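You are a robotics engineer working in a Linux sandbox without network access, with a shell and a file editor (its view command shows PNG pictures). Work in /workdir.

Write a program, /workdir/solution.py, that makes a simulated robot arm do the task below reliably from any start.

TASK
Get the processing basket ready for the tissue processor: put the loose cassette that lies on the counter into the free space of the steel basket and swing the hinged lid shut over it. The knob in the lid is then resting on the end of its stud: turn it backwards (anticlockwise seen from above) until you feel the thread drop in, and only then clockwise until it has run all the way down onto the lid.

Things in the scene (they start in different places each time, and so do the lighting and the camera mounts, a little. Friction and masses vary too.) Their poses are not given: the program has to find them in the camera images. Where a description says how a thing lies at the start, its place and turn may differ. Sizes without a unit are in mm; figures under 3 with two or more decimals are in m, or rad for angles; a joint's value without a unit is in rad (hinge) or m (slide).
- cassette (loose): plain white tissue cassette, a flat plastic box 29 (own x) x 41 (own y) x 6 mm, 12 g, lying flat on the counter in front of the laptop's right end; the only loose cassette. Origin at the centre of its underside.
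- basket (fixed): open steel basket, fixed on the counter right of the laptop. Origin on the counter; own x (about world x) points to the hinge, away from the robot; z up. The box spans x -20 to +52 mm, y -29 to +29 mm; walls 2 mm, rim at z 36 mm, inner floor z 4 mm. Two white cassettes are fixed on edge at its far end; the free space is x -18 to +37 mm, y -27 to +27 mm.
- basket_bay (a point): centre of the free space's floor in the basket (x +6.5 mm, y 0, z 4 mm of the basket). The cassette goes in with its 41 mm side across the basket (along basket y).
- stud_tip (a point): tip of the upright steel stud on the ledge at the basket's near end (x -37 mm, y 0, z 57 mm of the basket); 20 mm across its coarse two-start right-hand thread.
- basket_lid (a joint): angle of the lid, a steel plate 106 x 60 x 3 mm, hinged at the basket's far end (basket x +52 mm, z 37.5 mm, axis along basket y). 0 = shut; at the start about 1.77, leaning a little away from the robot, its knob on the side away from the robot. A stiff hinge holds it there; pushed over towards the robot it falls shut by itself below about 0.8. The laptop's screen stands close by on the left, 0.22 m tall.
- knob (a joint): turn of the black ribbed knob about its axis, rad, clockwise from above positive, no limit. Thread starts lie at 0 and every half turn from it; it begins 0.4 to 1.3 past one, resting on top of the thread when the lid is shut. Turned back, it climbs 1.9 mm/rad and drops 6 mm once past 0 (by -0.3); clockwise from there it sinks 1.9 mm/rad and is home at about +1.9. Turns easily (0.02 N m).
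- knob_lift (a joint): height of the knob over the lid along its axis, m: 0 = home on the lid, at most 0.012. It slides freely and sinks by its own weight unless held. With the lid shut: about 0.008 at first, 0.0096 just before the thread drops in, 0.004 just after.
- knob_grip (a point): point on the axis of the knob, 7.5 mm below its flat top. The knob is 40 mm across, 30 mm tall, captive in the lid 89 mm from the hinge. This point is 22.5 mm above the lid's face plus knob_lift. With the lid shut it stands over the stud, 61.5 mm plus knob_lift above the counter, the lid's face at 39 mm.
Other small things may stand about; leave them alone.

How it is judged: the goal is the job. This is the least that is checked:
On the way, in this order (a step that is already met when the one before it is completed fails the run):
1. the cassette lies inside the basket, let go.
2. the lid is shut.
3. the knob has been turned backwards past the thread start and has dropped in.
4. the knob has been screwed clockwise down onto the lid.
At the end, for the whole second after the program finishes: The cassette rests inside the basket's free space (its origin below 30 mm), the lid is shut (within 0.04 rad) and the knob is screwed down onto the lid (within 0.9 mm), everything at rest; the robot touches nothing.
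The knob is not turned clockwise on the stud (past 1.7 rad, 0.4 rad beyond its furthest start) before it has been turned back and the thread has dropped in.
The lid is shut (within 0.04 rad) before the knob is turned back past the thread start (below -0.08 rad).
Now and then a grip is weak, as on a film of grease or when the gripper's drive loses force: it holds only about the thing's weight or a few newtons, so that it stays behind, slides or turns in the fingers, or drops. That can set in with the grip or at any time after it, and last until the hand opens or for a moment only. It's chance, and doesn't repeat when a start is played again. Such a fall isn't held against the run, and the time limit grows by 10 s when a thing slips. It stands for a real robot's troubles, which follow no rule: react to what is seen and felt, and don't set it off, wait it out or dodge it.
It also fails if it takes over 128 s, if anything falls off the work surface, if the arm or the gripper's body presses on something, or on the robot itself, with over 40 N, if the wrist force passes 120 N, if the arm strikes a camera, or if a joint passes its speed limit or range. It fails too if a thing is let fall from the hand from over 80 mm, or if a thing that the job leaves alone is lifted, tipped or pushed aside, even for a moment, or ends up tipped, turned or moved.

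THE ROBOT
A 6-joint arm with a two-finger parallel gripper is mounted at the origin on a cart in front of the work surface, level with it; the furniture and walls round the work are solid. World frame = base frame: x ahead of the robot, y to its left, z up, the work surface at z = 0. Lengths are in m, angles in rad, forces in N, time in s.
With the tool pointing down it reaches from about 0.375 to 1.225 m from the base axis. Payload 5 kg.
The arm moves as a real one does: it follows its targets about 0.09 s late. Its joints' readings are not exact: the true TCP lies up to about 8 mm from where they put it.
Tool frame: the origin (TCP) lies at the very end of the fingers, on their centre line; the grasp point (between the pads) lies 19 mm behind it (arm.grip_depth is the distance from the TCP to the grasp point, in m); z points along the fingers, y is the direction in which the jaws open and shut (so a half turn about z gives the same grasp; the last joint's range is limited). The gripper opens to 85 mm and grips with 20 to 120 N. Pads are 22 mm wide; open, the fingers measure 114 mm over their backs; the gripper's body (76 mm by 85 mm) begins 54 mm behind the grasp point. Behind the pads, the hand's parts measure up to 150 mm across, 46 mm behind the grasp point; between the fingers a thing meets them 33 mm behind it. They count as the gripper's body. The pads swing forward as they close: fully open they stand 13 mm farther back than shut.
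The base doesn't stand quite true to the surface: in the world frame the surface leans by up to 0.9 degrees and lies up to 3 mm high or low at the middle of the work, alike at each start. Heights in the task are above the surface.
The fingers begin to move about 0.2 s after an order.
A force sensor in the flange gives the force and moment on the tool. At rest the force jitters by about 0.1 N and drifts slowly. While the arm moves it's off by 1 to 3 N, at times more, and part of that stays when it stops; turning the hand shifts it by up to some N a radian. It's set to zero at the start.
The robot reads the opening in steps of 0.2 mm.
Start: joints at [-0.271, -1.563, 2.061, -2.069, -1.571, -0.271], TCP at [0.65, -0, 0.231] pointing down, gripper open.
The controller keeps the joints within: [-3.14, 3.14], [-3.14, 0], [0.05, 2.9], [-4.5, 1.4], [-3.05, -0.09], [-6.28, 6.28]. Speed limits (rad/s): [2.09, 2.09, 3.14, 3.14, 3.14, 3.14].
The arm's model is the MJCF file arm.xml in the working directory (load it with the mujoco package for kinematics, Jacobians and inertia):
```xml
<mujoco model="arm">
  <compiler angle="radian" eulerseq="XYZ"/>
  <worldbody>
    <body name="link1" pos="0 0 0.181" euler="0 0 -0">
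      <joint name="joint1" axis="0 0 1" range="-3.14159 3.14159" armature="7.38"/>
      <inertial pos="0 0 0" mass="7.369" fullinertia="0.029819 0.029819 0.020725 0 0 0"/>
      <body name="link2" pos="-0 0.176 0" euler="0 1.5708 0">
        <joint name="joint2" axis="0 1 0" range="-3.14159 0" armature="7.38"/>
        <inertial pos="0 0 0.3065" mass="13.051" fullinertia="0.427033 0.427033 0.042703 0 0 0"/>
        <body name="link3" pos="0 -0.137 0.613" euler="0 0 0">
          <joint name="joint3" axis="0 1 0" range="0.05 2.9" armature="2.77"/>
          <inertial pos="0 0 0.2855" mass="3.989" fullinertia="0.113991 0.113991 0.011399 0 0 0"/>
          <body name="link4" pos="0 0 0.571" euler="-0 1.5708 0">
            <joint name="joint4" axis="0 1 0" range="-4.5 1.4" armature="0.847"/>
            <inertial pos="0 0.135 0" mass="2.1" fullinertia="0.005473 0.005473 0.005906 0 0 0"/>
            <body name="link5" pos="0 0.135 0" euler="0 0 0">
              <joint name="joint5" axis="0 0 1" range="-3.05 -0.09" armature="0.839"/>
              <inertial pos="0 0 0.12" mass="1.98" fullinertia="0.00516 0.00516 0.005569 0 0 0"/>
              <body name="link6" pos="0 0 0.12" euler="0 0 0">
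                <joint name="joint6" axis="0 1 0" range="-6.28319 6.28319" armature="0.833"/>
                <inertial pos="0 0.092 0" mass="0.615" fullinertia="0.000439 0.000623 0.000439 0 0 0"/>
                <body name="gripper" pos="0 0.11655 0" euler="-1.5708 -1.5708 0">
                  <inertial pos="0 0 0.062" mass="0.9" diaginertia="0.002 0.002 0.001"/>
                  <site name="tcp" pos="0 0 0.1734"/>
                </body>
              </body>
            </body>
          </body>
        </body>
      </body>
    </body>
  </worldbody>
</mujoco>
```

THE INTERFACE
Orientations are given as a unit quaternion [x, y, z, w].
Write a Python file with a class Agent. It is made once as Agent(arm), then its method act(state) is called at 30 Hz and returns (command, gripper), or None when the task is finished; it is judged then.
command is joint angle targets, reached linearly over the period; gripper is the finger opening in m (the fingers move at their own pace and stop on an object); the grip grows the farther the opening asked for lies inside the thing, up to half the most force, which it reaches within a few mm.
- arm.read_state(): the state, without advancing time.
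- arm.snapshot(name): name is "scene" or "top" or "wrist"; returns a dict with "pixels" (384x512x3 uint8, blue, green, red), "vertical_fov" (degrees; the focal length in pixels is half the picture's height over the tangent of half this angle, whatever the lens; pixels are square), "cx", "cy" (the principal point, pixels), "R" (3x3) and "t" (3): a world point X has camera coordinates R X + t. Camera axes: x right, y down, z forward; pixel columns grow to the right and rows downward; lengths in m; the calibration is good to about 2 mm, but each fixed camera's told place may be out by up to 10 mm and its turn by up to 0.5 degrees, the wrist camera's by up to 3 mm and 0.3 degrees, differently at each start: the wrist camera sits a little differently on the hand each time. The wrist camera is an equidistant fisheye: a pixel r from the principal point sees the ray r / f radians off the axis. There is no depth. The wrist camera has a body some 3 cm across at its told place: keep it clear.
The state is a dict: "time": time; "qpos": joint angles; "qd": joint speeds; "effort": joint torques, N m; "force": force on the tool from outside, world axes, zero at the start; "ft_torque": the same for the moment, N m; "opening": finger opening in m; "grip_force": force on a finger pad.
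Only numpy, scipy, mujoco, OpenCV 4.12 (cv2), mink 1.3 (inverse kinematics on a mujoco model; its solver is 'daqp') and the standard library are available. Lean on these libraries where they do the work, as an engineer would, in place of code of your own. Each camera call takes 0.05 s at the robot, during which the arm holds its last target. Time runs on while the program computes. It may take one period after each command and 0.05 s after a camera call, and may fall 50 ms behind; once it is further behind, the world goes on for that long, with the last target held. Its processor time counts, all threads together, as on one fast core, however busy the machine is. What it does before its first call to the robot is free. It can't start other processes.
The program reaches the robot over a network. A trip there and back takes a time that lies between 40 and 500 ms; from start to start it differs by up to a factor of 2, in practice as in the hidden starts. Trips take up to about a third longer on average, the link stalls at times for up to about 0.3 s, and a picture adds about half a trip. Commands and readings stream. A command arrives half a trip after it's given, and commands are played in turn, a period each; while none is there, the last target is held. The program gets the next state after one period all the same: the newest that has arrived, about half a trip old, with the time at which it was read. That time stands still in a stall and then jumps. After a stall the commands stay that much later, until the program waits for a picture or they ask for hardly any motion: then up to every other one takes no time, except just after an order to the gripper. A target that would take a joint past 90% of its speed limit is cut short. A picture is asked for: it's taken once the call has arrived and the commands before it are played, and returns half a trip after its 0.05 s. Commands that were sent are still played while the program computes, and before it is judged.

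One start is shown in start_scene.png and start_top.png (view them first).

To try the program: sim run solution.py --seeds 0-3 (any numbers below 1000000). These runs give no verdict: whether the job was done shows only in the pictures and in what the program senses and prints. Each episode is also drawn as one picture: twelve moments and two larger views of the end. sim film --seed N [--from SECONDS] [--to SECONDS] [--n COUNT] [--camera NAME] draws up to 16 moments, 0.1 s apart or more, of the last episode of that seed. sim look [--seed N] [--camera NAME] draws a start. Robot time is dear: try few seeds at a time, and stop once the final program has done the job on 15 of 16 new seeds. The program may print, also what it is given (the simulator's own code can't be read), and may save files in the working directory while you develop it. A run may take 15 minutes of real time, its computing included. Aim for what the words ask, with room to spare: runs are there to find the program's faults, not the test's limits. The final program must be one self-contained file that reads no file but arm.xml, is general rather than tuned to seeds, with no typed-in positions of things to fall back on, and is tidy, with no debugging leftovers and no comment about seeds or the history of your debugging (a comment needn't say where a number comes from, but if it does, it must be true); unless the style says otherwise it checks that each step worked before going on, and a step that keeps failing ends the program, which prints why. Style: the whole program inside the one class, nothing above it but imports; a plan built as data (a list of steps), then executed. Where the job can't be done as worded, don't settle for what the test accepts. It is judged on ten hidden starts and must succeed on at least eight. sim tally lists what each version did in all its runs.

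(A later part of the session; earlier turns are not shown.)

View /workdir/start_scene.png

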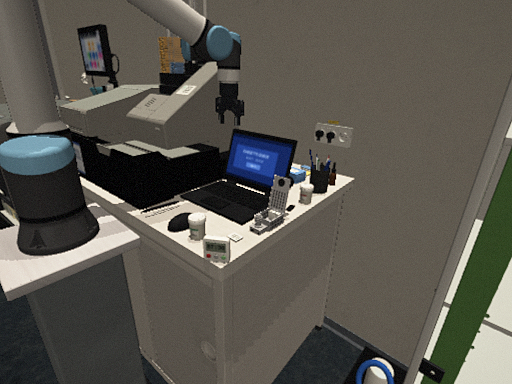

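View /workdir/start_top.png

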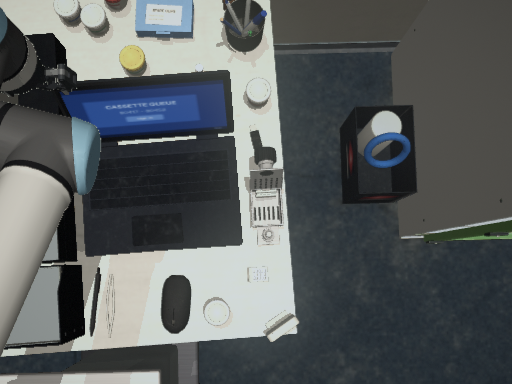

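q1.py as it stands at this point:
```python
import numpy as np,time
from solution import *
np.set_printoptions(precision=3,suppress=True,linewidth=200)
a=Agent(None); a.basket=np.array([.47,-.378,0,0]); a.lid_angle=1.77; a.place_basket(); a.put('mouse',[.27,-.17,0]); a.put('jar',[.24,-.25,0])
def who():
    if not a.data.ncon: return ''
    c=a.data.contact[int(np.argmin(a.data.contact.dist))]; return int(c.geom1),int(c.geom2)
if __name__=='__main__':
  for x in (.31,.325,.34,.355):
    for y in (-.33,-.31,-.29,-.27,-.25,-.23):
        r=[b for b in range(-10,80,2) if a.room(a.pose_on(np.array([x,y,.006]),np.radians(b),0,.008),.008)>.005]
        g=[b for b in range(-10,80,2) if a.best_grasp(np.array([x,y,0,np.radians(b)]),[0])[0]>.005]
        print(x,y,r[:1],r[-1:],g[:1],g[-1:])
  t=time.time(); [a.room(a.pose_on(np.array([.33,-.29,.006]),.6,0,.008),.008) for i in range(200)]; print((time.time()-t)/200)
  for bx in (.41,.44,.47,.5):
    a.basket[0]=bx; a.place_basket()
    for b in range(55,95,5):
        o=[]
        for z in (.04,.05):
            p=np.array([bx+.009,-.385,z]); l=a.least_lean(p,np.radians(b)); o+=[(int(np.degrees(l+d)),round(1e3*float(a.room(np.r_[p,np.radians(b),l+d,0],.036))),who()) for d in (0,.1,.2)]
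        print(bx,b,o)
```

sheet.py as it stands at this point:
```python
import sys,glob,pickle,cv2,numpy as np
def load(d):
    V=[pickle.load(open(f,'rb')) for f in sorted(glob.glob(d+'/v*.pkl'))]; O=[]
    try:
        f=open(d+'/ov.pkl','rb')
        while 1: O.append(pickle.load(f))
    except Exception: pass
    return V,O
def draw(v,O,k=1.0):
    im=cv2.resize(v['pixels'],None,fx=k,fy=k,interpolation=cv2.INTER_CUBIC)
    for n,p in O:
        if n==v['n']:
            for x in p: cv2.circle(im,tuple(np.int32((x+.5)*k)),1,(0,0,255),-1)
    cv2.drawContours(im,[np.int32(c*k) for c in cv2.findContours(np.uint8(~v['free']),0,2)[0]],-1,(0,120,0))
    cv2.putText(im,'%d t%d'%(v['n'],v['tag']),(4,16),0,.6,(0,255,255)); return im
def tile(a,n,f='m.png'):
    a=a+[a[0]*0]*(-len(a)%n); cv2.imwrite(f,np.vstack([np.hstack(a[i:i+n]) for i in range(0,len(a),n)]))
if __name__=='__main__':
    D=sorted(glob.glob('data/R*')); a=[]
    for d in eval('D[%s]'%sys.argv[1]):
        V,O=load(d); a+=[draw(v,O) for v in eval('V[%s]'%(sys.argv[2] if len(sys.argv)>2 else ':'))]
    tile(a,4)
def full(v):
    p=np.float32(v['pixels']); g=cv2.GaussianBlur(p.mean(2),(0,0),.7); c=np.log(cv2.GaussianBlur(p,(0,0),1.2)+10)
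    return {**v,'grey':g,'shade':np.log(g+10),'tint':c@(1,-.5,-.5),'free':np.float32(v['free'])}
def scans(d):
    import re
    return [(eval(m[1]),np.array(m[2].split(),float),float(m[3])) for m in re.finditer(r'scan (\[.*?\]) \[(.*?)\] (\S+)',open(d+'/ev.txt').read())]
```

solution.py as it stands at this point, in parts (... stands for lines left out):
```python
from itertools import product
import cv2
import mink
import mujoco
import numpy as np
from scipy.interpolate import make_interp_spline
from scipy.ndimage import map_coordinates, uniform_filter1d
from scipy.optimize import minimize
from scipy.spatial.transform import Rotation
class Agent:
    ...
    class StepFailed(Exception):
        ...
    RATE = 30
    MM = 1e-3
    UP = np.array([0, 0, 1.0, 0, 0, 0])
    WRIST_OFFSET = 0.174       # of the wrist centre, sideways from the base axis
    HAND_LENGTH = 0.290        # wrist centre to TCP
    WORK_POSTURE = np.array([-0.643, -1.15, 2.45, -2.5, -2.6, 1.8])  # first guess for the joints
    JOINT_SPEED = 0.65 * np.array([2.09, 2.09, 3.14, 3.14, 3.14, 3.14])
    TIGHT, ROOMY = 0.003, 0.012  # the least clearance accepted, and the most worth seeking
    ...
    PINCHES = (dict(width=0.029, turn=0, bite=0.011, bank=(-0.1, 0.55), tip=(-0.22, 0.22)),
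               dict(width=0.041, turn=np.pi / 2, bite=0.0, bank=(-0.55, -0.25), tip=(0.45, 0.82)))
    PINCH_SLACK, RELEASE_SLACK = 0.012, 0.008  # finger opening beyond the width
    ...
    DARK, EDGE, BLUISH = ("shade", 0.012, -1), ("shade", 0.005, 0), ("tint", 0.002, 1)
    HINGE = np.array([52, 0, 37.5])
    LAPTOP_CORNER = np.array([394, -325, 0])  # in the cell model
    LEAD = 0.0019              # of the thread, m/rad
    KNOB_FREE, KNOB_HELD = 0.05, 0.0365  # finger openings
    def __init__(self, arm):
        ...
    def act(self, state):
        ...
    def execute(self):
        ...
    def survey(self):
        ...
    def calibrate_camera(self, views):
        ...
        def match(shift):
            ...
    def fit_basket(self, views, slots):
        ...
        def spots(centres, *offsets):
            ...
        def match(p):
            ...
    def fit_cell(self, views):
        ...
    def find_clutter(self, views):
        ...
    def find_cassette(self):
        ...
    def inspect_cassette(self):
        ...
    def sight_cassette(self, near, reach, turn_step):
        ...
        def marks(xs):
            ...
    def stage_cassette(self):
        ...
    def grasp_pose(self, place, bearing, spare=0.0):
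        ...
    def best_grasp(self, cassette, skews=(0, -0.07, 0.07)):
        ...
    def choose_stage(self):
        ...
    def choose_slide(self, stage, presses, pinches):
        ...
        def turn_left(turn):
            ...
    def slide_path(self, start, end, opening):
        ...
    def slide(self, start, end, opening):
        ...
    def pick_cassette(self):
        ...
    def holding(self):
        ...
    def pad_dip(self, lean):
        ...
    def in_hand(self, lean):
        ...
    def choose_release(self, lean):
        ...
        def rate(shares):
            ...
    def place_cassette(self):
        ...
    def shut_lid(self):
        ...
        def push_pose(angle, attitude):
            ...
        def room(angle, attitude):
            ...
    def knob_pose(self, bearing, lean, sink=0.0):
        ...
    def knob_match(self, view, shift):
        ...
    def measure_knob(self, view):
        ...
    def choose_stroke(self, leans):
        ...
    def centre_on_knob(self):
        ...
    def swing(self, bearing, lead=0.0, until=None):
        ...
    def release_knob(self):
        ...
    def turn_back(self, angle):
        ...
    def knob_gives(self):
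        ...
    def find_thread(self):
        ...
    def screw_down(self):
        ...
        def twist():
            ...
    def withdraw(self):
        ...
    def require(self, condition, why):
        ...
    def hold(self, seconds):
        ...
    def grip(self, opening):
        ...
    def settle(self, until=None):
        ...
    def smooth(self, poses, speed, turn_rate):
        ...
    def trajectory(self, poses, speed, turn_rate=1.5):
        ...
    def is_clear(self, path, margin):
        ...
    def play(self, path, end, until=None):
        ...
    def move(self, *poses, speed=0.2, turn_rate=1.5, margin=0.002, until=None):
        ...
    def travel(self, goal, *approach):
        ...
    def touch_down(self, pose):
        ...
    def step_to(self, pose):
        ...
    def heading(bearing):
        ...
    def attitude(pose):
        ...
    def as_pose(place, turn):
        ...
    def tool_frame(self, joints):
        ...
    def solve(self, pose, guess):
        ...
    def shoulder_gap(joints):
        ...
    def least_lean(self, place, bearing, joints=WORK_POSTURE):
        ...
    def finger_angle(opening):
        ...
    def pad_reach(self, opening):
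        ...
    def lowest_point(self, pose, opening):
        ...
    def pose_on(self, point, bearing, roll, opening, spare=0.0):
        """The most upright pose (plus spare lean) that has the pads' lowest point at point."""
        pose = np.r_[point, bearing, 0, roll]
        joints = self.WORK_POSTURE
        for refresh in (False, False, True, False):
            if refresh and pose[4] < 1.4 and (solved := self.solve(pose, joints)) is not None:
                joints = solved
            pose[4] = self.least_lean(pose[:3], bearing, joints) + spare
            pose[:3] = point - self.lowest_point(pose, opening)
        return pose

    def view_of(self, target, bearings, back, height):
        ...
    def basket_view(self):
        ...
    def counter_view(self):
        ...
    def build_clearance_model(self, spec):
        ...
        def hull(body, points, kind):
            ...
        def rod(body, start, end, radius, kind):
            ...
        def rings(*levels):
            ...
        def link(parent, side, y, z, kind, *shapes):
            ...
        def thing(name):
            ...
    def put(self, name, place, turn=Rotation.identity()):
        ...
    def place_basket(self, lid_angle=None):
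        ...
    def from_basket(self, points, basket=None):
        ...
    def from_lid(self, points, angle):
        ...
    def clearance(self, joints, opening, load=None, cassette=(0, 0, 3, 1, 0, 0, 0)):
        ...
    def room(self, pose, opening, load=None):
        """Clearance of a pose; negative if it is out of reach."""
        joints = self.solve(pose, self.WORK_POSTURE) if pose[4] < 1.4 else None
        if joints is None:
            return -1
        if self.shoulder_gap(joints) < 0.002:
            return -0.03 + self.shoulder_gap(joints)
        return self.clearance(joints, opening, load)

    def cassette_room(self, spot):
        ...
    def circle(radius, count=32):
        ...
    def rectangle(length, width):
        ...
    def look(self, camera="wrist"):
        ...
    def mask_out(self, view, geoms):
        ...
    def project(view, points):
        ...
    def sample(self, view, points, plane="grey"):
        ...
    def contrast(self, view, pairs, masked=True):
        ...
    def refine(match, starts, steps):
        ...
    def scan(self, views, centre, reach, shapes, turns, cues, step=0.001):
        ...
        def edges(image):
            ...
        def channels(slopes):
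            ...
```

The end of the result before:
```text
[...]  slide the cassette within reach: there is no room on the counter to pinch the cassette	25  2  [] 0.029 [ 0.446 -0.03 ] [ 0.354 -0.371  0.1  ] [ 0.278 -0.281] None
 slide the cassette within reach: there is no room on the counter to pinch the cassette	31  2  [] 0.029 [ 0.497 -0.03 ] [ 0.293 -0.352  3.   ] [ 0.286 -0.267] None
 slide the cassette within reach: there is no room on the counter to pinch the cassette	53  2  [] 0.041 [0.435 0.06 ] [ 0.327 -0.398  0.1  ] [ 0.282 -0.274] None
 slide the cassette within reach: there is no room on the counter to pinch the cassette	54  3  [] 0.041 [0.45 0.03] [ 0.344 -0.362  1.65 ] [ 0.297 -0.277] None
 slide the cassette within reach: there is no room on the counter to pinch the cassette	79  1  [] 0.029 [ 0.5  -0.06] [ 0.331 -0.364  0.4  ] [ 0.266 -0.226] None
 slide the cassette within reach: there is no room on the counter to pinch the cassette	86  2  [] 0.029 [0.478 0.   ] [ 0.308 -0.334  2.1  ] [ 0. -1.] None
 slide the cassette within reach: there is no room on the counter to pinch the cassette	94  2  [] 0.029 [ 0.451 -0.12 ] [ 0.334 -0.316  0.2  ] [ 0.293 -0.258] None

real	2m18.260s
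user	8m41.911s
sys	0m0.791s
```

```bash
cd /workdir && cat > l1.py <<'E'
from q1 import *
for g in range(a.model.ngeom): print(g,a.model.body(a.model.geom_bodyid[g]).name,end='; ')
print()
L=np.load('lay.npy'); print(L[:,:4].min(0),L[:,:4].max(0)); print(L[[10,86,79,108],8:16])
class Stop(Exception): pass
for i in (0,101,18,82):
    a.basket=L[i,:4]*[1,1,0,1]; a.place_basket(); a.opening=.037; a.state={'opening':.037}
    a.pose=a.view_of(a.from_basket((8,0,4)),(1.2,1.35),.06,.09); a.joints=a.solve(a.pose,a.WORK_POSTURE)
    def tr(goal,*ap):
        P=[a.pose]+[goal+np.r_[o,0,0,0] for o in ap]+[goal]; print(i,a.pose,goal)
        for p,q in zip(P,P[1:]): print('  ',[(round(float(1e3*a.room(p+(q-p)*u,0))),who()) for u in np.linspace(0,1,6)])
        raise Stop
    a.travel=tr
    try: list(a.shut_lid())
    except Stop: pass
E
python l1.py
```

```text
0 link3; 1 link4; 2 link5; 3 link5; 4 gripper; 5 gripper; 6 ; 7 ; 8 ; 9 ; 10 ; 11 ; 12 ; 13 ; 14 cell; 15 cell; 16 cell; 17 cell; 18 cell; 19 cell; 20 basket; 21 basket; 22 basket; 23 basket; 24 basket; 25 basket; 26 lid; 27 lid; 28 jar; 29 mouse; 30 cassette; 
[ 0.39  -0.381  0.007 -0.12 ] [ 0.505 -0.363  0.007  0.09 ]
[[ 0.371 -0.383  0.06   0.     0.296 -0.221  0.018 -0.2  ]
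 [ 0.    -1.     0.06   0.     0.293 -0.212  0.018  0.2  ]
 [ 0.266 -0.226  0.06   0.     0.302 -0.296  0.018  0.2  ]
 [ 0.267 -0.291  0.06   0.     0.287 -0.206  0.018 -0.2  ]]
Traceback (most recent call last):
  File "/workdir/l1.py", line 8, in <module>
    a.pose=a.view_of(a.from_basket((8,0,4)),(1.2,1.35),.06,.09); a.joints=a.solve(a.pose,a.WORK_POSTURE)
           ~~~~~~~~~^^^^^^^^^^^^^^^^^^^^^^^^^^^^^^^^^^^^^^^^^^^
  File "/workdir/solution.py", line 745, in view_of
    return max(poses, key=lambda pose: min(self.room(pose, self.opening), self.ROOMY)
  File "/workdir/solution.py", line 746, in <lambda>
    - 0.002 * abs(pose[3] - self.pose[3]))
                            ~~~~~~~~~^^^
TypeError: 'NoneType' object is not subscriptable
```

```bash
cd /workdir && sed -i 's/^    a.pose=a.view_of/    a.pose=np.ones(6)*1.5; a.pose=a.view_of/' l1.py && python l1.py | tail -16; sed -i 's/for s in \[8,.*\]:/for s in [10,79,86,108,105,54,94,25,31,83,87,48,26,55]:/' lay2.py; python lay2.py
```

View /workdir/m.png

```text
0 [ 0.5   -0.32   0.094  1.35   0.6    0.   ] [ 0.565 -0.37   0.071  1.55   0.82  -1.   ]
   [(25, ''), (25, ''), (25, ''), (25, ''), (18, (12, 26)), (7, (2, 18))]
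   [(7, (2, 18)), (7, (12, 26)), (3, (12, 26)), (2, (12, 26)), (8, (8, 26)), (13, (8, 26))]
   [(13, (8, 26)), (11, (8, 26)), (10, (8, 26)), (9, (8, 26)), (8, (8, 26)), (6, (27, 13))]
101 [ 0.522 -0.319  0.094  1.35   0.6    0.   ] [ 0.585 -0.361  0.071  1.55   0.82  -1.   ]
   [(25, ''), (25, ''), (25, ''), (23, (13, 26)), (17, (12, 26)), (6, (2, 18))]
   [(6, (2, 18)), (7, (2, 18)), (4, (12, 26)), (2, (12, 26)), (7, (12, 26)), (13, (8, 26))]
   [(13, (8, 26)), (11, (8, 26)), (10, (8, 26)), (9, (8, 26)), (8, (8, 26)), (6, (27, 13))]
18 [ 0.483 -0.316  0.094  1.35   0.6    0.   ] [ 0.547 -0.363  0.071  1.45   0.82  -1.   ]
   [(25, ''), (25, ''), (25, ''), (25, (13, 26)), (18, (12, 26)), (9, (2, 18))]
   [(9, (2, 18)), (8, (12, 26)), (4, (12, 26)), (2, (12, 26)), (7, (12, 26)), (13, (8, 26))]
   [(13, (8, 26)), (11, (8, 26)), (10, (8, 26)), (9, (8, 26)), (8, (8, 26)), (6, (27, 13))]
82 [ 0.526 -0.314  0.094  1.35   0.6    0.   ] [ 0.588 -0.346  0.071  1.85   0.75  -1.   ]
   [(25, ''), (25, ''), (25, (13, 26)), (21, (13, 26)), (17, (12, 26)), (12, (12, 26))]
   [(12, (12, 26)), (7, (12, 26)), (2, (12, 26)), (3, (12, 26)), (8, (8, 26)), (13, (8, 26))]
   [(13, (8, 26)), (12, (8, 26)), (10, (8, 26)), (9, (8, 26)), (7, (8, 26)), (4, (27, 13))]
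[[149.9356 201.4655]
 [147.2153  98.0172]
 [253.3734 198.5999]]
```

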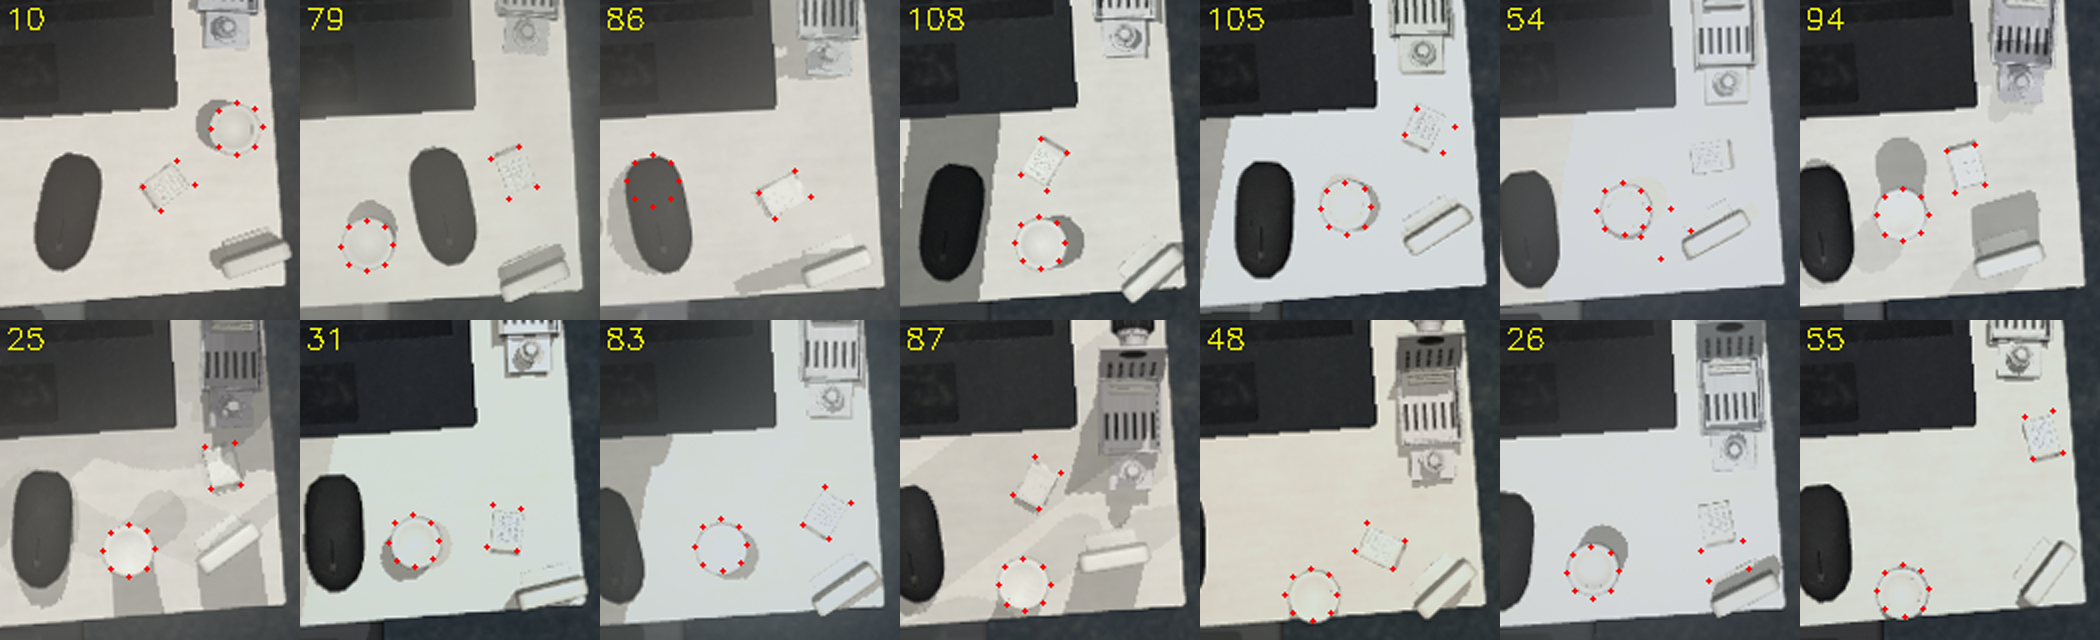

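```bash
cd /workdir && cat > l2.py <<'E'
from q1 import *
import sys
yaw=float(sys.argv[1])
R=a.refine
def ref(m,s,st):
    r=R(m,s,st); a.last=r; return r
a.refine=ref
for bx in (.385,.395,.41,.425,.44,.455,.47,.5):
    a.basket=np.array([bx,-.378,0,yaw]); a.place_basket(); o=''
    for a.pinch in a.PINCHES:
        for l in (.6,.7,.8,.9,1.,1.1):
            r=a.choose_release(l); o+=' %9s'%('%.0f'%(-500*a.last[1]) if r is not None else '%s'%(who(),))
        o+=' |'
    print(yaw,bx,o)
E
for y in -.1 0 .1; do OMP_NUM_THREADS=1 python l2.py $y > b$y & done
cat > l3.py <<'E'
import cv2,numpy as np
from sheet import tile
tile([cv2.imread(f'tops/t{s}.png')[30:215,205:295] for s in range(120)],20)
E
python l3.py; wait; cat b-.1 b0 b.1
```

View /workdir/m.png

```text
-0.1 0.385   (13, 26)   (2, 18)   (2, 18)  (13, 26)  (13, 26)  (13, 26) |  (13, 26)  (13, 26)  (13, 26)        71        72        73 |
-0.1 0.395   (12, 23)   (2, 17)  (13, 26)   (2, 18)  (13, 26)        68 |  (13, 26)  (13, 26)        66        71        72        73 |
-0.1 0.41   (12, 23)  (13, 26)  (13, 26)        69        62        64 |   (8, 20)        68        70        67        67        70 |
-0.1 0.425   (13, 26)        63        58        56        50        50 |        65        64        65        65        67        70 |
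-0.1 0.44         75        54        42        43        41        49 |        64        62        65        65        67        70 |
-0.1 0.455         63        42        40        39        38        37 |        62        61        62        63        65        71 |
-0.1 0.47         47        41        40        39        38        38 |        60        60        60        62        64        71 |
-0.1 0.5         42        41        40        39        38        37 |        58        58        59        59        64        79 |
0.0 0.385   (12, 23)  (13, 26)  (13, 26)  (13, 26)  (13, 26)  (13, 26) |  (13, 26)  (13, 26)   (8, 20)        71        72        78 |
0.0 0.395   (13, 26)  (12, 23)  (13, 26)  (13, 26)   (2, 18)  (13, 26) |  (13, 26)   (8, 20)        67        67        72        73 |
0.0 0.41   (13, 26)  (13, 26)  (13, 26)  (13, 26)  (13, 26)  (13, 26) |   (8, 20)        67        66        70        70        70 |
0.0 0.425   (13, 26)  (13, 26)   (2, 18)   (2, 18)  (13, 26)        70 |        66        67        65        65        67        70 |
0.0 0.44   (13, 26)  (13, 26)        71  (13, 26)        61        62 |        66        62        65        65        67        70 |
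0.0 0.455         76        62        55        45        45        53 |        62        61        62        63        67        70 |
0.0 0.47         66        42        40        40        38        37 |        61        60        60        61        67        71 |
0.0 0.5         43        42        40        39        38        37 |        57        58        58        59        66        78 |
0.1 0.385   (12, 23)  (12, 23)   (2, 17)   (2, 17)  (12, 23)  (13, 26) |  (13, 26)  (13, 26)  (10, 26)        71        72        73 |
0.1 0.395   (12, 23)  (12, 23)  (13, 26)  (13, 26)  (13, 26)  (13, 26) |  (13, 26)   (8, 20)        66        67        72        73 |
0.1 0.41   (12, 23)  (13, 26)  (13, 26)  (13, 26)   (2, 17)   (2, 17) |   (8, 20)        66        65        67        72        70 |
0.1 0.425   (13, 26)  (13, 26)   (2, 17)  (13, 26)   (2, 17)   (2, 18) |   (8, 20)        64        65        65        67        70 |
0.1 0.44   (13, 26)   (2, 17)  (13, 26)  (13, 26)        71  (13, 26) |        67        62        65        65        67        70 |
0.1 0.455   (13, 26)        70        66        62        62        61 |        63        60        62        63        67        70 |
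0.1 0.47   (13, 26)        66        49        55        45        52 |        62        60        60        62        67        70 |
0.1 0.5         57        41        41        39        38        37 |        58        58        58        59        64        74 |
```

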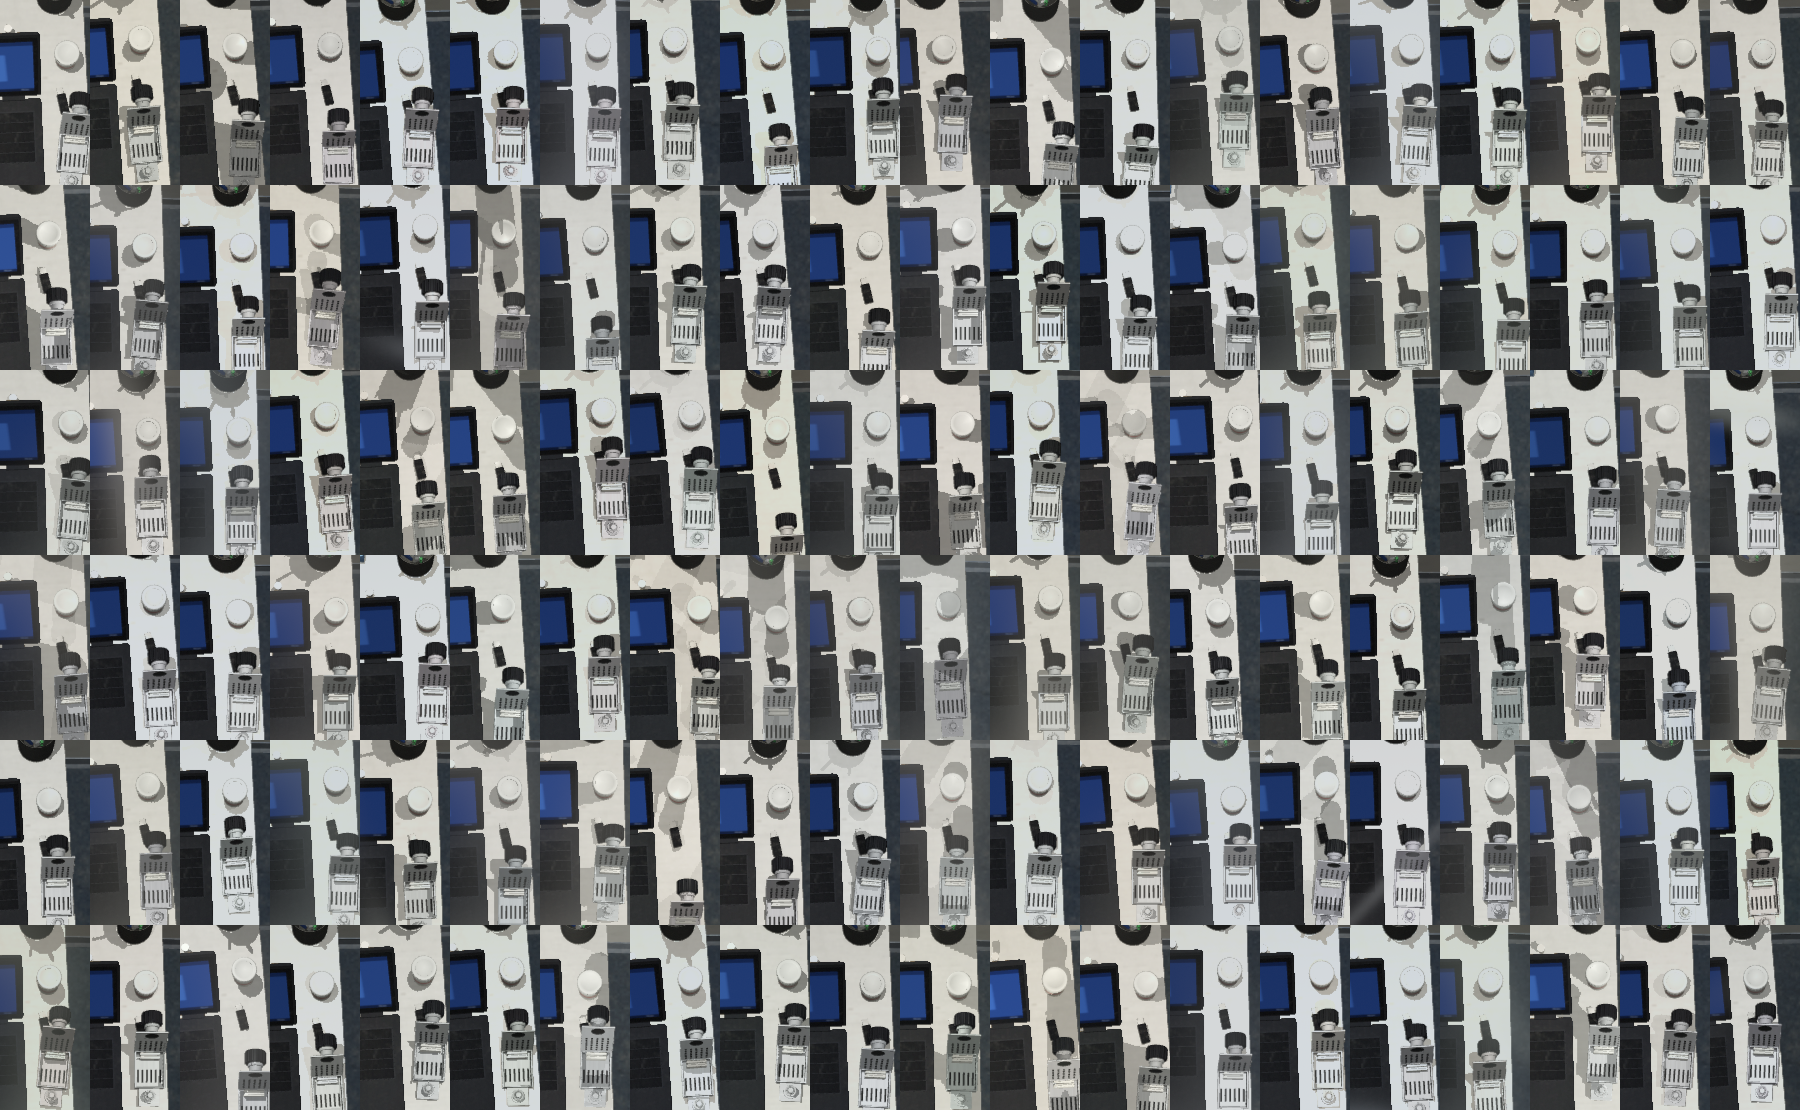

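```bash
cd /workdir && cat > l4.py <<'E'
from q1 import *
import sys
L=np.load('lay.npy')
for i in eval(sys.argv[1]):
    l=L[i].copy(); l[2:16:4]=0; a.basket=l[:4]; a.place_basket(); a.put('jar',l[8:11]); a.put('mouse',l[12:15],Rotation.from_euler('z',l[15])); C=l[4:8]; print(i,C,l[0])
    for roll in (-.9,-.6,-.4,-.2,0,.2):
        best=(-9,)
        for sp in product((-15,0,15),(-11.5,0,11.5)):
            P=a.from_basket((*sp,6),C)
            if (P-C[:3])@(.6,.8,0)<.003: continue
            for b in np.arange(.5,1.25,.03):
                p=a.pose_on(P,b,roll,0); r=a.room(p,0)
                if r>best[0]: best=(r,sp,round(float(b),2),round(float(p[4]),2),sorted((round(float(c.dist*1e3),1),int(c.geom1),int(c.geom2)) for c in a.data.contact)[:3])
        print('   ',roll,'%.1f'%(best[0]*1e3),*best[1:])
E
for s in 1,13,26 52,55,56 57,64,71 83,31,53; do OMP_NUM_THREADS=1 python l4.py $s > b$s & done; wait; cat b1,* b52,* b57,* b83,*; rm b[-0-9.]*
```

```text
1 [ 0.354 -0.397  0.     0.   ] 0.47000000000000003
    -0.9 -14.9 (15, 11.5) 1.04 1.22 [(-14.9, 6, 15), (-9.6, 4, 15), (-5.8, 6, 14)]
    -0.6 -3.8 (15, 11.5) 1.01 1.21 [(-3.8, 6, 15), (-3.4, 25, 10), (-3.0, 4, 15)]
    -0.4 -2.3 (15, 11.5) 1.04 1.21 [(-2.3, 25, 10), (1.2, 4, 15), (2.7, 7, 15)]
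    -0.2 -3.9 (0, 11.5) 0.95 1.28 [(-3.9, 25, 10), (-0.1, 4, 15), (1.0, 7, 15)]
    0 -6.0 (15, 11.5) 0.98 1.19 [(-6.0, 10, 22), (-4.9, 25, 10), (-2.7, 10, 20)]
    0.2 -2.9 (0, 11.5) 0.95 1.28 [(-2.9, 10, 24), (-2.1, 10, 20), (-2.1, 10, 20)]
13 [ 0.338 -0.386  0.     2.2  ] 0.498
    -0.9 -7.6 (15, -11.5) 0.95 1.22 [(-7.6, 4, 15), (-6.7, 2, 18), (-6.7, 2, 18)]
    -0.6 -1.8 (15, -11.5) 0.92 1.22 [(-1.8, 4, 15), (0.7, 2, 18), (0.7, 2, 18)]
    -0.4 2.3 (15, -11.5) 0.92 1.22 [(2.3, 2, 18), (2.3, 2, 18), (2.3, 2, 18)]
    -0.2 6.7 (15, -11.5) 0.89 1.22 [(6.7, 4, 15), (8.1, 11, 15), (9.0, 7, 15)]
    0 5.4 (15, -11.5) 0.86 1.21 [(5.4, 11, 15), (6.7, 4, 15), (10.8, 7, 15)]
    0.2 5.5 (15, -11.5) 0.86 1.21 [(5.5, 10, 15), (5.7, 11, 15), (6.8, 4, 15)]
26 [ 0.299 -0.365  0.     0.12 ] 0.40700000000000003
    -0.9 -8.7 (15, 11.5) 0.86 1.25 [(-8.7, 6, 14), (-7.9, 2, 18), (-7.9, 2, 18)]
    -0.6 -0.4 (15, 11.5) 0.83 1.26 [(-0.4, 4, 15), (1.1, 6, 14), (1.6, 2, 18)]
    -0.4 1.0 (15, 11.5) 0.83 1.26 [(1.0, 4, 15), (3.2, 2, 18), (3.2, 2, 18)]
    -0.2 2.4 (15, 11.5) 0.83 1.26 [(2.4, 4, 15), (4.7, 2, 18), (4.7, 2, 18)]
    0 1.1 (15, 11.5) 0.83 1.25 [(1.1, 2, 18), (1.1, 2, 18), (1.1, 2, 18)]
    0.2 0.6 (15, 11.5) 0.77 1.26 [(0.6, 10, 15), (2.1, 4, 15), (7.0, 3, 15)]
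52 [ 0.299 -0.371  0.     1.7  ] 0.47700000000000004
    -0.9 -13.4 (15, -11.5) 0.86 1.3 [(-13.4, 6, 14), (-7.7, 2, 18), (-7.7, 2, 18)]
    -0.6 -5.2 (15, -11.5) 0.86 1.3 [(-5.2, 2, 18), (-5.2, 2, 18), (-5.2, 2, 18)]
    -0.4 -3.9 (15, -11.5) 0.86 1.31 [(-3.9, 4, 15), (-3.6, 2, 18), (-3.6, 2, 18)]
    -0.2 -3.4 (15, -11.5) 0.86 1.31 [(-3.4, 4, 15), (-2.0, 2, 18), (-2.0, 2, 18)]
    0 -4.8 (15, -11.5) 0.83 1.3 [(-4.8, 4, 15), (-1.5, 3, 15), (2.1, 2, 18)]
    0.2 -2.7 (15, -11.5) 0.83 1.3 [(-2.7, 10, 15), (-2.3, 4, 15), (-1.4, 2, 18)]
55 [ 0.382 -0.392  0.     0.2  ] 0.493
    -0.9 -6.5 (15, 11.5) 0.89 1.03 [(-6.5, 6, 15), (2.3, 9, 15), (5.2, 25, 11)]
    -0.6 -0.8 (0, 11.5) 1.1 1.15 [(-0.8, 6, 15), (2.1, 2, 18), (2.1, 2, 18)]
    -0.4 -3.2 (15, 11.5) 1.22 1.11 [(-3.2, 2, 15), (-1.7, 2, 18), (-1.7, 25, 10)]
    -0.2 -3.7 (15, 11.5) 1.22 1.1 [(-3.7, 25, 10), (-0.7, 2, 15), (-0.5, 2, 18)]
    0 -1.2 (0, 11.5) 1.13 1.15 [(-1.2, 2, 18), (-1.2, 2, 18), (-1.2, 2, 18)]
    0.2 -1.3 (0, 11.5) 1.07 1.14 [(-1.3, 25, 10), (1.6, 2, 18), (1.6, 2, 18)]
56 [ 0.32  -0.383  0.     0.1  ] 0.48600000000000004
    -0.9 -11.5 (15, 11.5) 0.95 1.28 [(-11.5, 6, 14), (-11.1, 4, 15), (-8.2, 1, 28)]
    -0.6 -6.2 (15, 11.5) 0.92 1.28 [(-6.2, 4, 15), (-1.8, 1, 28), (-1.8, 1, 28)]
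    -0.4 -2.7 (15, 11.5) 0.92 1.27 [(-2.7, 4, 15), (-1.9, 1, 28), (-1.9, 1, 28)]
    -0.2 0.8 (15, 11.5) 0.89 1.27 [(0.8, 4, 15), (0.8, 4, 15), (4.7, 3, 15)]
    0 -0.2 (15, 11.5) 0.89 1.27 [(-0.2, 4, 15), (3.1, 11, 15), (4.6, 3, 15)]
    0.2 1.5 (15, 11.5) 0.86 1.27 [(1.5, 4, 15), (3.0, 11, 15), (3.2, 10, 15)]
57 [ 0.274 -0.344  0.     1.4  ] 0.48300000000000004
    -0.9 -8.1 (15, -11.5) 0.77 1.24 [(-8.1, 6, 14), (-7.3, 2, 17), (-0.8, 2, 18)]
    -0.6 0.5 (15, -11.5) 0.74 1.26 [(0.5, 6, 14), (3.6, 4, 15), (7.5, 3, 15)]
    -0.4 2.9 (15, -11.5) 0.74 1.27 [(2.9, 4, 15), (6.3, 3, 15), (8.7, 6, 14)]
    -0.2 2.0 (15, -11.5) 0.77 1.26 [(2.0, 2, 17), (2.0, 2, 17), (2.0, 2, 17)]
    0 2.9 (15, -11.5) 0.74 1.26 [(2.9, 4, 15), (6.4, 3, 15), (7.6, 2, 17)]
    0.2 3.0 (15, -11.5) 0.71 1.26 [(3.0, 10, 15), (3.3, 4, 15), (6.7, 3, 15)]
64 [ 0.326 -0.387  0.     2.4  ] 0.502
    -0.9 -16.5 (15, -11.5) 0.86 1.33 [(-16.5, 6, 14), (-16.2, 4, 15), (-16.2, 4, 15)]
    -0.6 -10.7 (15, -11.5) 0.92 1.34 [(-10.7, 4, 15), (-6.8, 2, 18), (-6.8, 2, 18)]
    -0.4 -9.1 (15, -11.5) 0.92 1.34 [(-9.1, 4, 15), (-6.4, 3, 15), (-5.2, 2, 18)]
    -0.2 -7.6 (15, -11.5) 0.89 1.34 [(-7.6, 4, 15), (-6.7, 3, 15), (2.9, 2, 18)]
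    0 -8.6 (15, -11.5) 0.89 1.33 [(-8.6, 4, 15), (-6.7, 3, 15), (-0.6, 2, 18)]
    0.2 -6.4 (15, -11.5) 0.86 1.33 [(-6.4, 4, 15), (-5.1, 3, 15), (-1.8, 10, 15)]
71 [ 0.312 -0.385  0.     0.   ] 0.452
    -0.9 -19.3 (15, 11.5) 0.89 1.36 [(-19.3, 4, 15), (-19.3, 4, 15), (-18.6, 6, 14)]
    -0.6 -14.6 (15, 11.5) 0.89 1.36 [(-14.6, 4, 15), (-9.4, 3, 15), (-8.2, 6, 14)]
    -0.4 -12.2 (15, 11.5) 0.89 1.36 [(-12.2, 4, 15), (-9.9, 3, 15), (-0.5, 7, 15)]
    -0.2 -10.7 (15, 11.5) 0.89 1.36 [(-10.7, 3, 15), (-10.5, 4, 15), (-1.4, 10, 22)]
    0 -11.6 (15, 11.5) 0.89 1.35 [(-11.6, 4, 15), (-10.7, 3, 15), (-4.0, 10, 24)]
    0.2 -9.2 (15, 11.5) 0.86 1.35 [(-9.2, 4, 15), (-8.9, 3, 15), (-3.8, 10, 24)]
83 [ 0.309 -0.375  0.     2.6  ] 0.457
    -0.9 -17.8 (-15, -11.5) 0.92 1.35 [(-17.8, 6, 14), (-17.4, 4, 15), (-17.4, 4, 15)]
    -0.6 -12.6 (0, -11.5) 0.89 1.37 [(-12.6, 4, 15), (-10.5, 3, 15), (-8.7, 6, 14)]
    -0.4 -10.6 (-15, -11.5) 0.89 1.35 [(-10.6, 4, 15), (-7.4, 3, 15), (0.4, 7, 15)]
    -0.2 -8.7 (-15, -11.5) 0.89 1.35 [(-8.7, 4, 15), (-8.2, 3, 15), (1.1, 7, 15)]
    0 -9.7 (-15, -11.5) 0.89 1.34 [(-9.7, 4, 15), (-8.2, 3, 15), (-1.1, 11, 15)]
    0.2 -7.4 (-15, -11.5) 0.86 1.34 [(-7.4, 4, 15), (-6.5, 3, 15), (-1.8, 11, 15)]
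31 [ 0.293 -0.352  0.     3.   ] 0.497
    -0.9 -4.2 (-15, -11.5) 0.8 1.2 [(-4.2, 6, 14), (0.8, 2, 18), (1.6, 4, 15)]
    -0.6 3.4 (-15, -11.5) 0.77 1.22 [(3.4, 4, 15), (4.8, 6, 14), (8.1, 28, 6)]
    -0.4 5.3 (-15, -11.5) 0.77 1.22 [(5.3, 4, 15), (7.5, 28, 6), (7.5, 28, 6)]
    -0.2 6.9 (-15, -11.5) 0.77 1.22 [(6.9, 4, 15), (7.8, 28, 6), (7.8, 28, 6)]
    0 5.1 (-15, -11.5) 0.74 1.22 [(5.1, 28, 6), (5.1, 28, 6), (5.1, 28, 6)]
    0.2 1.8 (-15, -11.5) 0.71 1.23 [(1.8, 10, 15), (3.8, 28, 6), (3.8, 28, 6)]
53 [ 0.327 -0.398  0.     0.1  ] 0.435
    -0.9 -25.8 (15, 11.5) 0.86 1.37 [(-25.8, 4, 15), (-20.0, 6, 14), (-12.1, 6, 15)]
    -0.6 -19.6 (15, 11.5) 0.89 1.38 [(-19.6, 4, 15), (-15.9, 25, 10), (-12.4, 3, 15)]
    -0.4 -17.7 (15, 11.5) 0.89 1.38 [(-17.7, 25, 10), (-15.3, 4, 15), (-13.0, 3, 15)]
    -0.2 -17.5 (15, 11.5) 0.83 1.39 [(-17.5, 25, 10), (-15.6, 3, 15), (-14.2, 4, 15)]
    0 -20.0 (15, 11.5) 0.89 1.37 [(-20.0, 10, 22), (-15.6, 10, 20), (-15.6, 10, 20)]
    0.2 -25.0 (15, 11.5) 0.89 1.37 [(-25.0, 10, 22), (-21.7, 10, 20), (-21.7, 10, 20)]
```

```bash
cd /workdir && cat > l4.py <<'E'
from q1 import *
import sys
L=np.load('lay.npy')
for i in eval(sys.argv[1]):
  l=L[i].copy(); l[2:16:4]=0; a.basket=l[:4]; a.place_basket(); a.put('jar',l[8:11]); a.put('mouse',l[12:15],Rotation.from_euler('z',l[15])); C=l[4:8]; print(i,C,l[0])
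  for op in (0,.02,.04,.06):
    o='  %.2f'%op
    for roll in (-.7,-.5,-.3,-.15,.15,.3,.5):
        best=(-9,)
        for sp in product((-16,0,16),(-12,0,12)):
            P=a.from_basket((*sp,6),C)
            if (P-C[:3])@(.6,.8,0)<.007: continue
            for b in np.arange(.5,1.25,.03):
                p=a.pose_on(P,b,roll,op); r=a.room(p,op)
                if r>best[0]: best=(r,who())
        o+=' %5.1f %-9s'%(max(-99,best[0]*1e3),best[1])
    print(o)
E
sed -i 's/pose\[4\] < 1.4/pose[4] < 1.45/' solution.py
for s in 1,13,26 52,55,56 57,64,71 83,31,53; do OMP_NUM_THREADS=1 python l4.py $s > b$s & done; wait; cat b1,* b52,* b57,* b83,*; rm b[-0-9.]*
```

```text
1 [ 0.354 -0.397  0.     0.   ] 0.47000000000000003
  0.00  -6.8 (6, 15)    -2.0 (25, 10)   -2.6 (25, 10)   -4.4 (25, 10)   -2.4 (10, 24)   -3.2 (10, 22)   -6.6 (10, 22) 
  0.02  -7.5 (6, 15)   -10.3 (25, 11)  -10.9 (25, 10)   -9.6 (25, 10)   -0.7 (2, 18)    -0.9 (4, 15)    -4.4 (4, 15)  
  0.04  -9.2 (6, 15)    -8.9 (25, 10)  -10.3 (25, 11)  -10.5 (25, 11)   -1.1 (10, 24)   -0.1 (4, 15)    -4.0 (10, 15) 
  0.06 -10.5 (6, 15)    -5.3 (6, 15)    -2.7 (25, 11)   -7.9 (11, 22)   -1.3 (4, 15)    -1.5 (4, 15)    -5.4 (10, 24) 
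13 [ 0.338 -0.386  0.     2.2  ] 0.498
  0.00  -3.2 (4, 15)     1.1 (2, 18)     5.4 (4, 15)     7.8 (4, 15)     6.6 (10, 15)    4.1 (4, 15)    -3.2 (4, 15)  
  0.02  -0.9 (2, 18)     2.7 (4, 15)     6.8 (4, 15)     8.8 (4, 15)     7.7 (10, 15)    5.4 (10, 15)   -0.5 (4, 15)  
  0.04   0.3 (4, 15)     2.5 (4, 15)     0.1 (25, 10)   -0.2 (1, 28)     7.7 (10, 15)    5.5 (10, 15)   -0.2 (10, 15) 
  0.06  -1.7 (6, 15)     0.9 (4, 15)    -6.1 (25, 10)  -11.6 (25, 10)    6.6 (10, 15)    4.3 (10, 15)   -1.6 (10, 15) 
26 [ 0.299 -0.365  0.     0.12 ] 0.40700000000000003
  0.00  -1.7 (6, 14)     1.4 (4, 15)     3.0 (4, 15)     3.5 (4, 15)     3.2 (10, 15)   -3.0 (10, 15)  -12.2 (10, 15) 
  0.02   1.1 (4, 15)     2.1 (4, 15)    -0.0 (10, 22)   -3.0 (10, 20)    4.4 (10, 15)   -1.5 (10, 15)   -8.1 (4, 15)  
  0.04  -0.8 (25, 13)   -6.1 (25, 13)   -8.7 (25, 13)   -9.9 (25, 13)    5.2 (10, 15)    0.0 (10, 15)   -6.4 (3, 15)  
  0.06  -2.9 (25, 12)  -13.7 (25, 12)  -14.3 (25, 12)  -12.3 (11, 20)    0.2 (4, 15)    -2.4 (10, 15)   -5.9 (10, 15) 
52 [ 0.299 -0.371  0.     1.7  ] 0.47700000000000004
  0.00  -6.1 (6, 14)    -3.7 (4, 15)    -2.9 (4, 15)    -2.3 (4, 15)    -1.7 (4, 15)    -6.0 (10, 15)  -14.5 (10, 15) 
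  0.02  -2.4 (6, 14)    -1.5 (4, 15)    -1.5 (4, 15)    -2.3 (4, 15)     1.0 (4, 15)    -4.7 (10, 15)  -11.7 (3, 15)  
  0.04  -2.1 (4, 15)    -1.7 (4, 15)    -2.5 (4, 15)    -3.5 (4, 15)     2.5 (4, 15)    -3.0 (10, 15)  -10.3 (10, 15) 
  0.06  -3.7 (6, 14)    -5.5 (4, 15)    -7.9 (3, 15)   -10.7 (3, 15)     0.9 (3, 15)    -2.4 (10, 15)   -7.2 (10, 15) 
55 [ 0.382 -0.392  0.     0.2  ] 0.493
  0.00  -2.6 (6, 15)    -1.5 (25, 10)   -2.6 (25, 10)   -4.5 (25, 10)   -0.9 (25, 10)   -0.6 (25, 10)   -1.6 (10, 24) 
  0.02  -3.3 (25, 11)   -2.2 (25, 10)   -8.7 (25, 11)   -8.7 (25, 10)    0.2 (25, 10)    0.1 (2, 18)    -1.2 (2, 18)  
  0.04  -4.0 (6, 15)    -2.9 (25, 11)   -8.2 (25, 11)   -8.1 (25, 4)     2.2 (25, 10)    2.2 (2, 18)    -0.0 (10, 24) 
  0.06  -5.6 (6, 15)    -3.2 (6, 15)    -2.7 (25, 11)   -4.4 (13, 22)    4.1 (25, 10)    2.5 (10, 24)   -0.5 (10, 24) 
56 [ 0.32  -0.383  0.     0.1  ] 0.48600000000000004
  0.00  -7.0 (4, 15)    -3.3 (4, 15)     0.4 (4, 15)     1.9 (4, 15)     2.9 (4, 15)    -0.6 (4, 15)    -6.8 (10, 15) 
  0.02  -4.9 (4, 15)    -1.7 (4, 15)     1.7 (4, 15)     2.6 (1, 28)     5.1 (4, 15)     2.3 (4, 15)    -4.4 (10, 15) 
  0.04  -4.5 (4, 15)    -2.1 (4, 15)     0.6 (4, 15)     0.6 (4, 15)     5.0 (4, 15)     3.1 (10, 15)   -3.8 (10, 15) 
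  0.06  -6.5 (4, 15)    -4.9 (4, 15)    -8.8 (25, 10)  -11.3 (25, 10)    2.3 (4, 15)     1.7 (10, 15)   -5.7 (10, 15) 
57 [ 0.274 -0.344  0.     1.4  ] 0.48300000000000004
  0.00  -2.0 (6, 14)     4.4 (4, 15)     3.5 (4, 15)     2.0 (4, 15)     4.6 (4, 15)     2.1 (10, 15)   -0.9 (4, 15)  
  0.02   2.0 (6, 14)     6.4 (4, 15)     4.5 (4, 15)     2.7 (4, 15)     8.3 (4, 15)     4.0 (10, 15)    3.6 (3, 15)  
  0.04   1.7 (2, 17)     3.8 (2, 18)     3.4 (4, 15)     0.9 (4, 15)     2.5 (28, 9)     2.4 (28, 9)     3.0 (28, 9)  
  0.06  -1.1 (6, 14)     2.7 (2, 18)    -0.4 (4, 15)    -2.3 (2, 18)   -13.3 (28, 9)   -12.6 (28, 9)    -7.0 (28, 9)  
64 [ 0.326 -0.387  0.     2.4  ] 0.502
  0.00 -10.3 (4, 15)    -8.9 (4, 15)    -7.1 (4, 15)    -7.0 (4, 15)    -5.7 (4, 15)    -7.4 (4, 15)   -14.1 (10, 15) 
  0.02  -7.9 (4, 15)    -6.8 (4, 15)    -5.5 (4, 15)    -6.2 (4, 15)    -3.0 (4, 15)    -4.2 (10, 15)  -11.1 (4, 15)  
  0.04  -8.2 (4, 15)    -7.6 (4, 15)    -6.9 (4, 15)    -9.0 (3, 15)    -3.0 (4, 15)    -3.4 (10, 15)   -9.4 (4, 15)  
  0.06 -29.8 (2, 17)   -28.1 (2, 17)   -28.0 (2, 17)   -21.9 (3, 15)    -5.6 (4, 15)    -5.6 (10, 15)  -10.5 (4, 15)  
71 [ 0.312 -0.385  0.     0.   ] 0.452
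  0.00 -13.9 (4, 15)   -11.8 (4, 15)    -9.2 (4, 15)    -9.1 (4, 15)    -7.7 (4, 15)    -9.0 (4, 15)   -15.0 (4, 15)  
  0.02 -11.3 (4, 15)    -9.6 (4, 15)    -9.7 (25, 10)  -10.3 (25, 10)   -4.9 (4, 15)    -5.6 (4, 15)   -10.8 (4, 15)  
  0.04 -11.6 (4, 15)   -12.4 (25, 10)  -15.8 (3, 15)   -14.3 (25, 10)   -5.0 (4, 15)    -4.4 (4, 15)   -10.1 (10, 15) 
  0.06 -99.0 (10, 15)  -31.2 (10, 15)  -30.5 (10, 15)  -28.8 (10, 15)   -8.3 (3, 15)    -6.5 (3, 15)   -13.5 (10, 15) 
83 [ 0.309 -0.375  0.     2.6  ] 0.457
  0.00 -12.0 (4, 15)   -11.0 (4, 15)    -8.3 (4, 15)    -8.1 (4, 15)    -6.8 (4, 15)    -8.3 (4, 15)   -14.2 (4, 15)  
  0.02  -9.9 (4, 15)    -8.9 (4, 15)    -6.7 (4, 15)    -7.3 (4, 15)    -4.0 (4, 15)    -4.9 (4, 15)   -10.1 (4, 15)  
  0.04 -10.0 (4, 15)    -9.4 (4, 15)   -13.5 (3, 15)   -16.2 (3, 15)    -4.1 (4, 15)    -3.7 (4, 15)    -9.4 (10, 15) 
  0.06 -32.6 (2, 17)   -32.0 (2, 17)   -29.7 (2, 17)   -28.5 (2, 17)   -12.9 (28, 9)   -10.9 (28, 9)   -12.3 (10, 15) 
31 [ 0.293 -0.352  0.     3.   ] 0.497
  0.00   2.7 (6, 14)     5.1 (4, 15)     7.1 (4, 15)     7.8 (4, 15)     4.1 (10, 15)   -1.0 (10, 15)   -7.9 (10, 15) 
  0.02   6.0 (6, 14)     7.1 (4, 15)     8.4 (4, 15)     8.6 (4, 15)    -1.0 (4, 15)    -2.6 (28, 9)    -7.1 (28, 6)  
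  0.04   4.2 (6, 14)     7.4 (4, 15)     7.7 (4, 15)     7.2 (4, 15)   -15.0 (28, 9)   -14.8 (28, 9)   -13.0 (28, 9)  
  0.06   1.5 (6, 14)     5.4 (6, 14)     4.7 (4, 15)     4.5 (4, 15)   -27.8 (28, 7)   -25.4 (28, 9)   -15.3 (28, 8)  
53 [ 0.327 -0.398  0.     0.1  ] 0.435
  0.00 -20.3 (4, 15)   -16.9 (25, 10)  -17.6 (3, 15)   -15.5 (3, 15)   -23.9 (10, 22)  -26.0 (10, 22)  -26.3 (10, 22) 
  0.02 -16.9 (4, 15)   -15.9 (25, 11)  -18.2 (25, 11)  -18.5 (25, 11)  -18.1 (10, 20)  -20.4 (10, 20)  -21.7 (10, 20) 
  0.04 -15.8 (4, 15)   -13.8 (4, 15)   -16.7 (4, 20)   -21.3 (4, 20)   -12.0 (10, 20)  -14.8 (10, 20)  -19.1 (10, 24) 
  0.06 -99.0 (10, 24)  -34.0 (10, 24)  -32.1 (10, 24)  -31.7 (10, 24)  -12.7 (3, 15)   -15.8 (10, 24)  -20.2 (10, 24)
```

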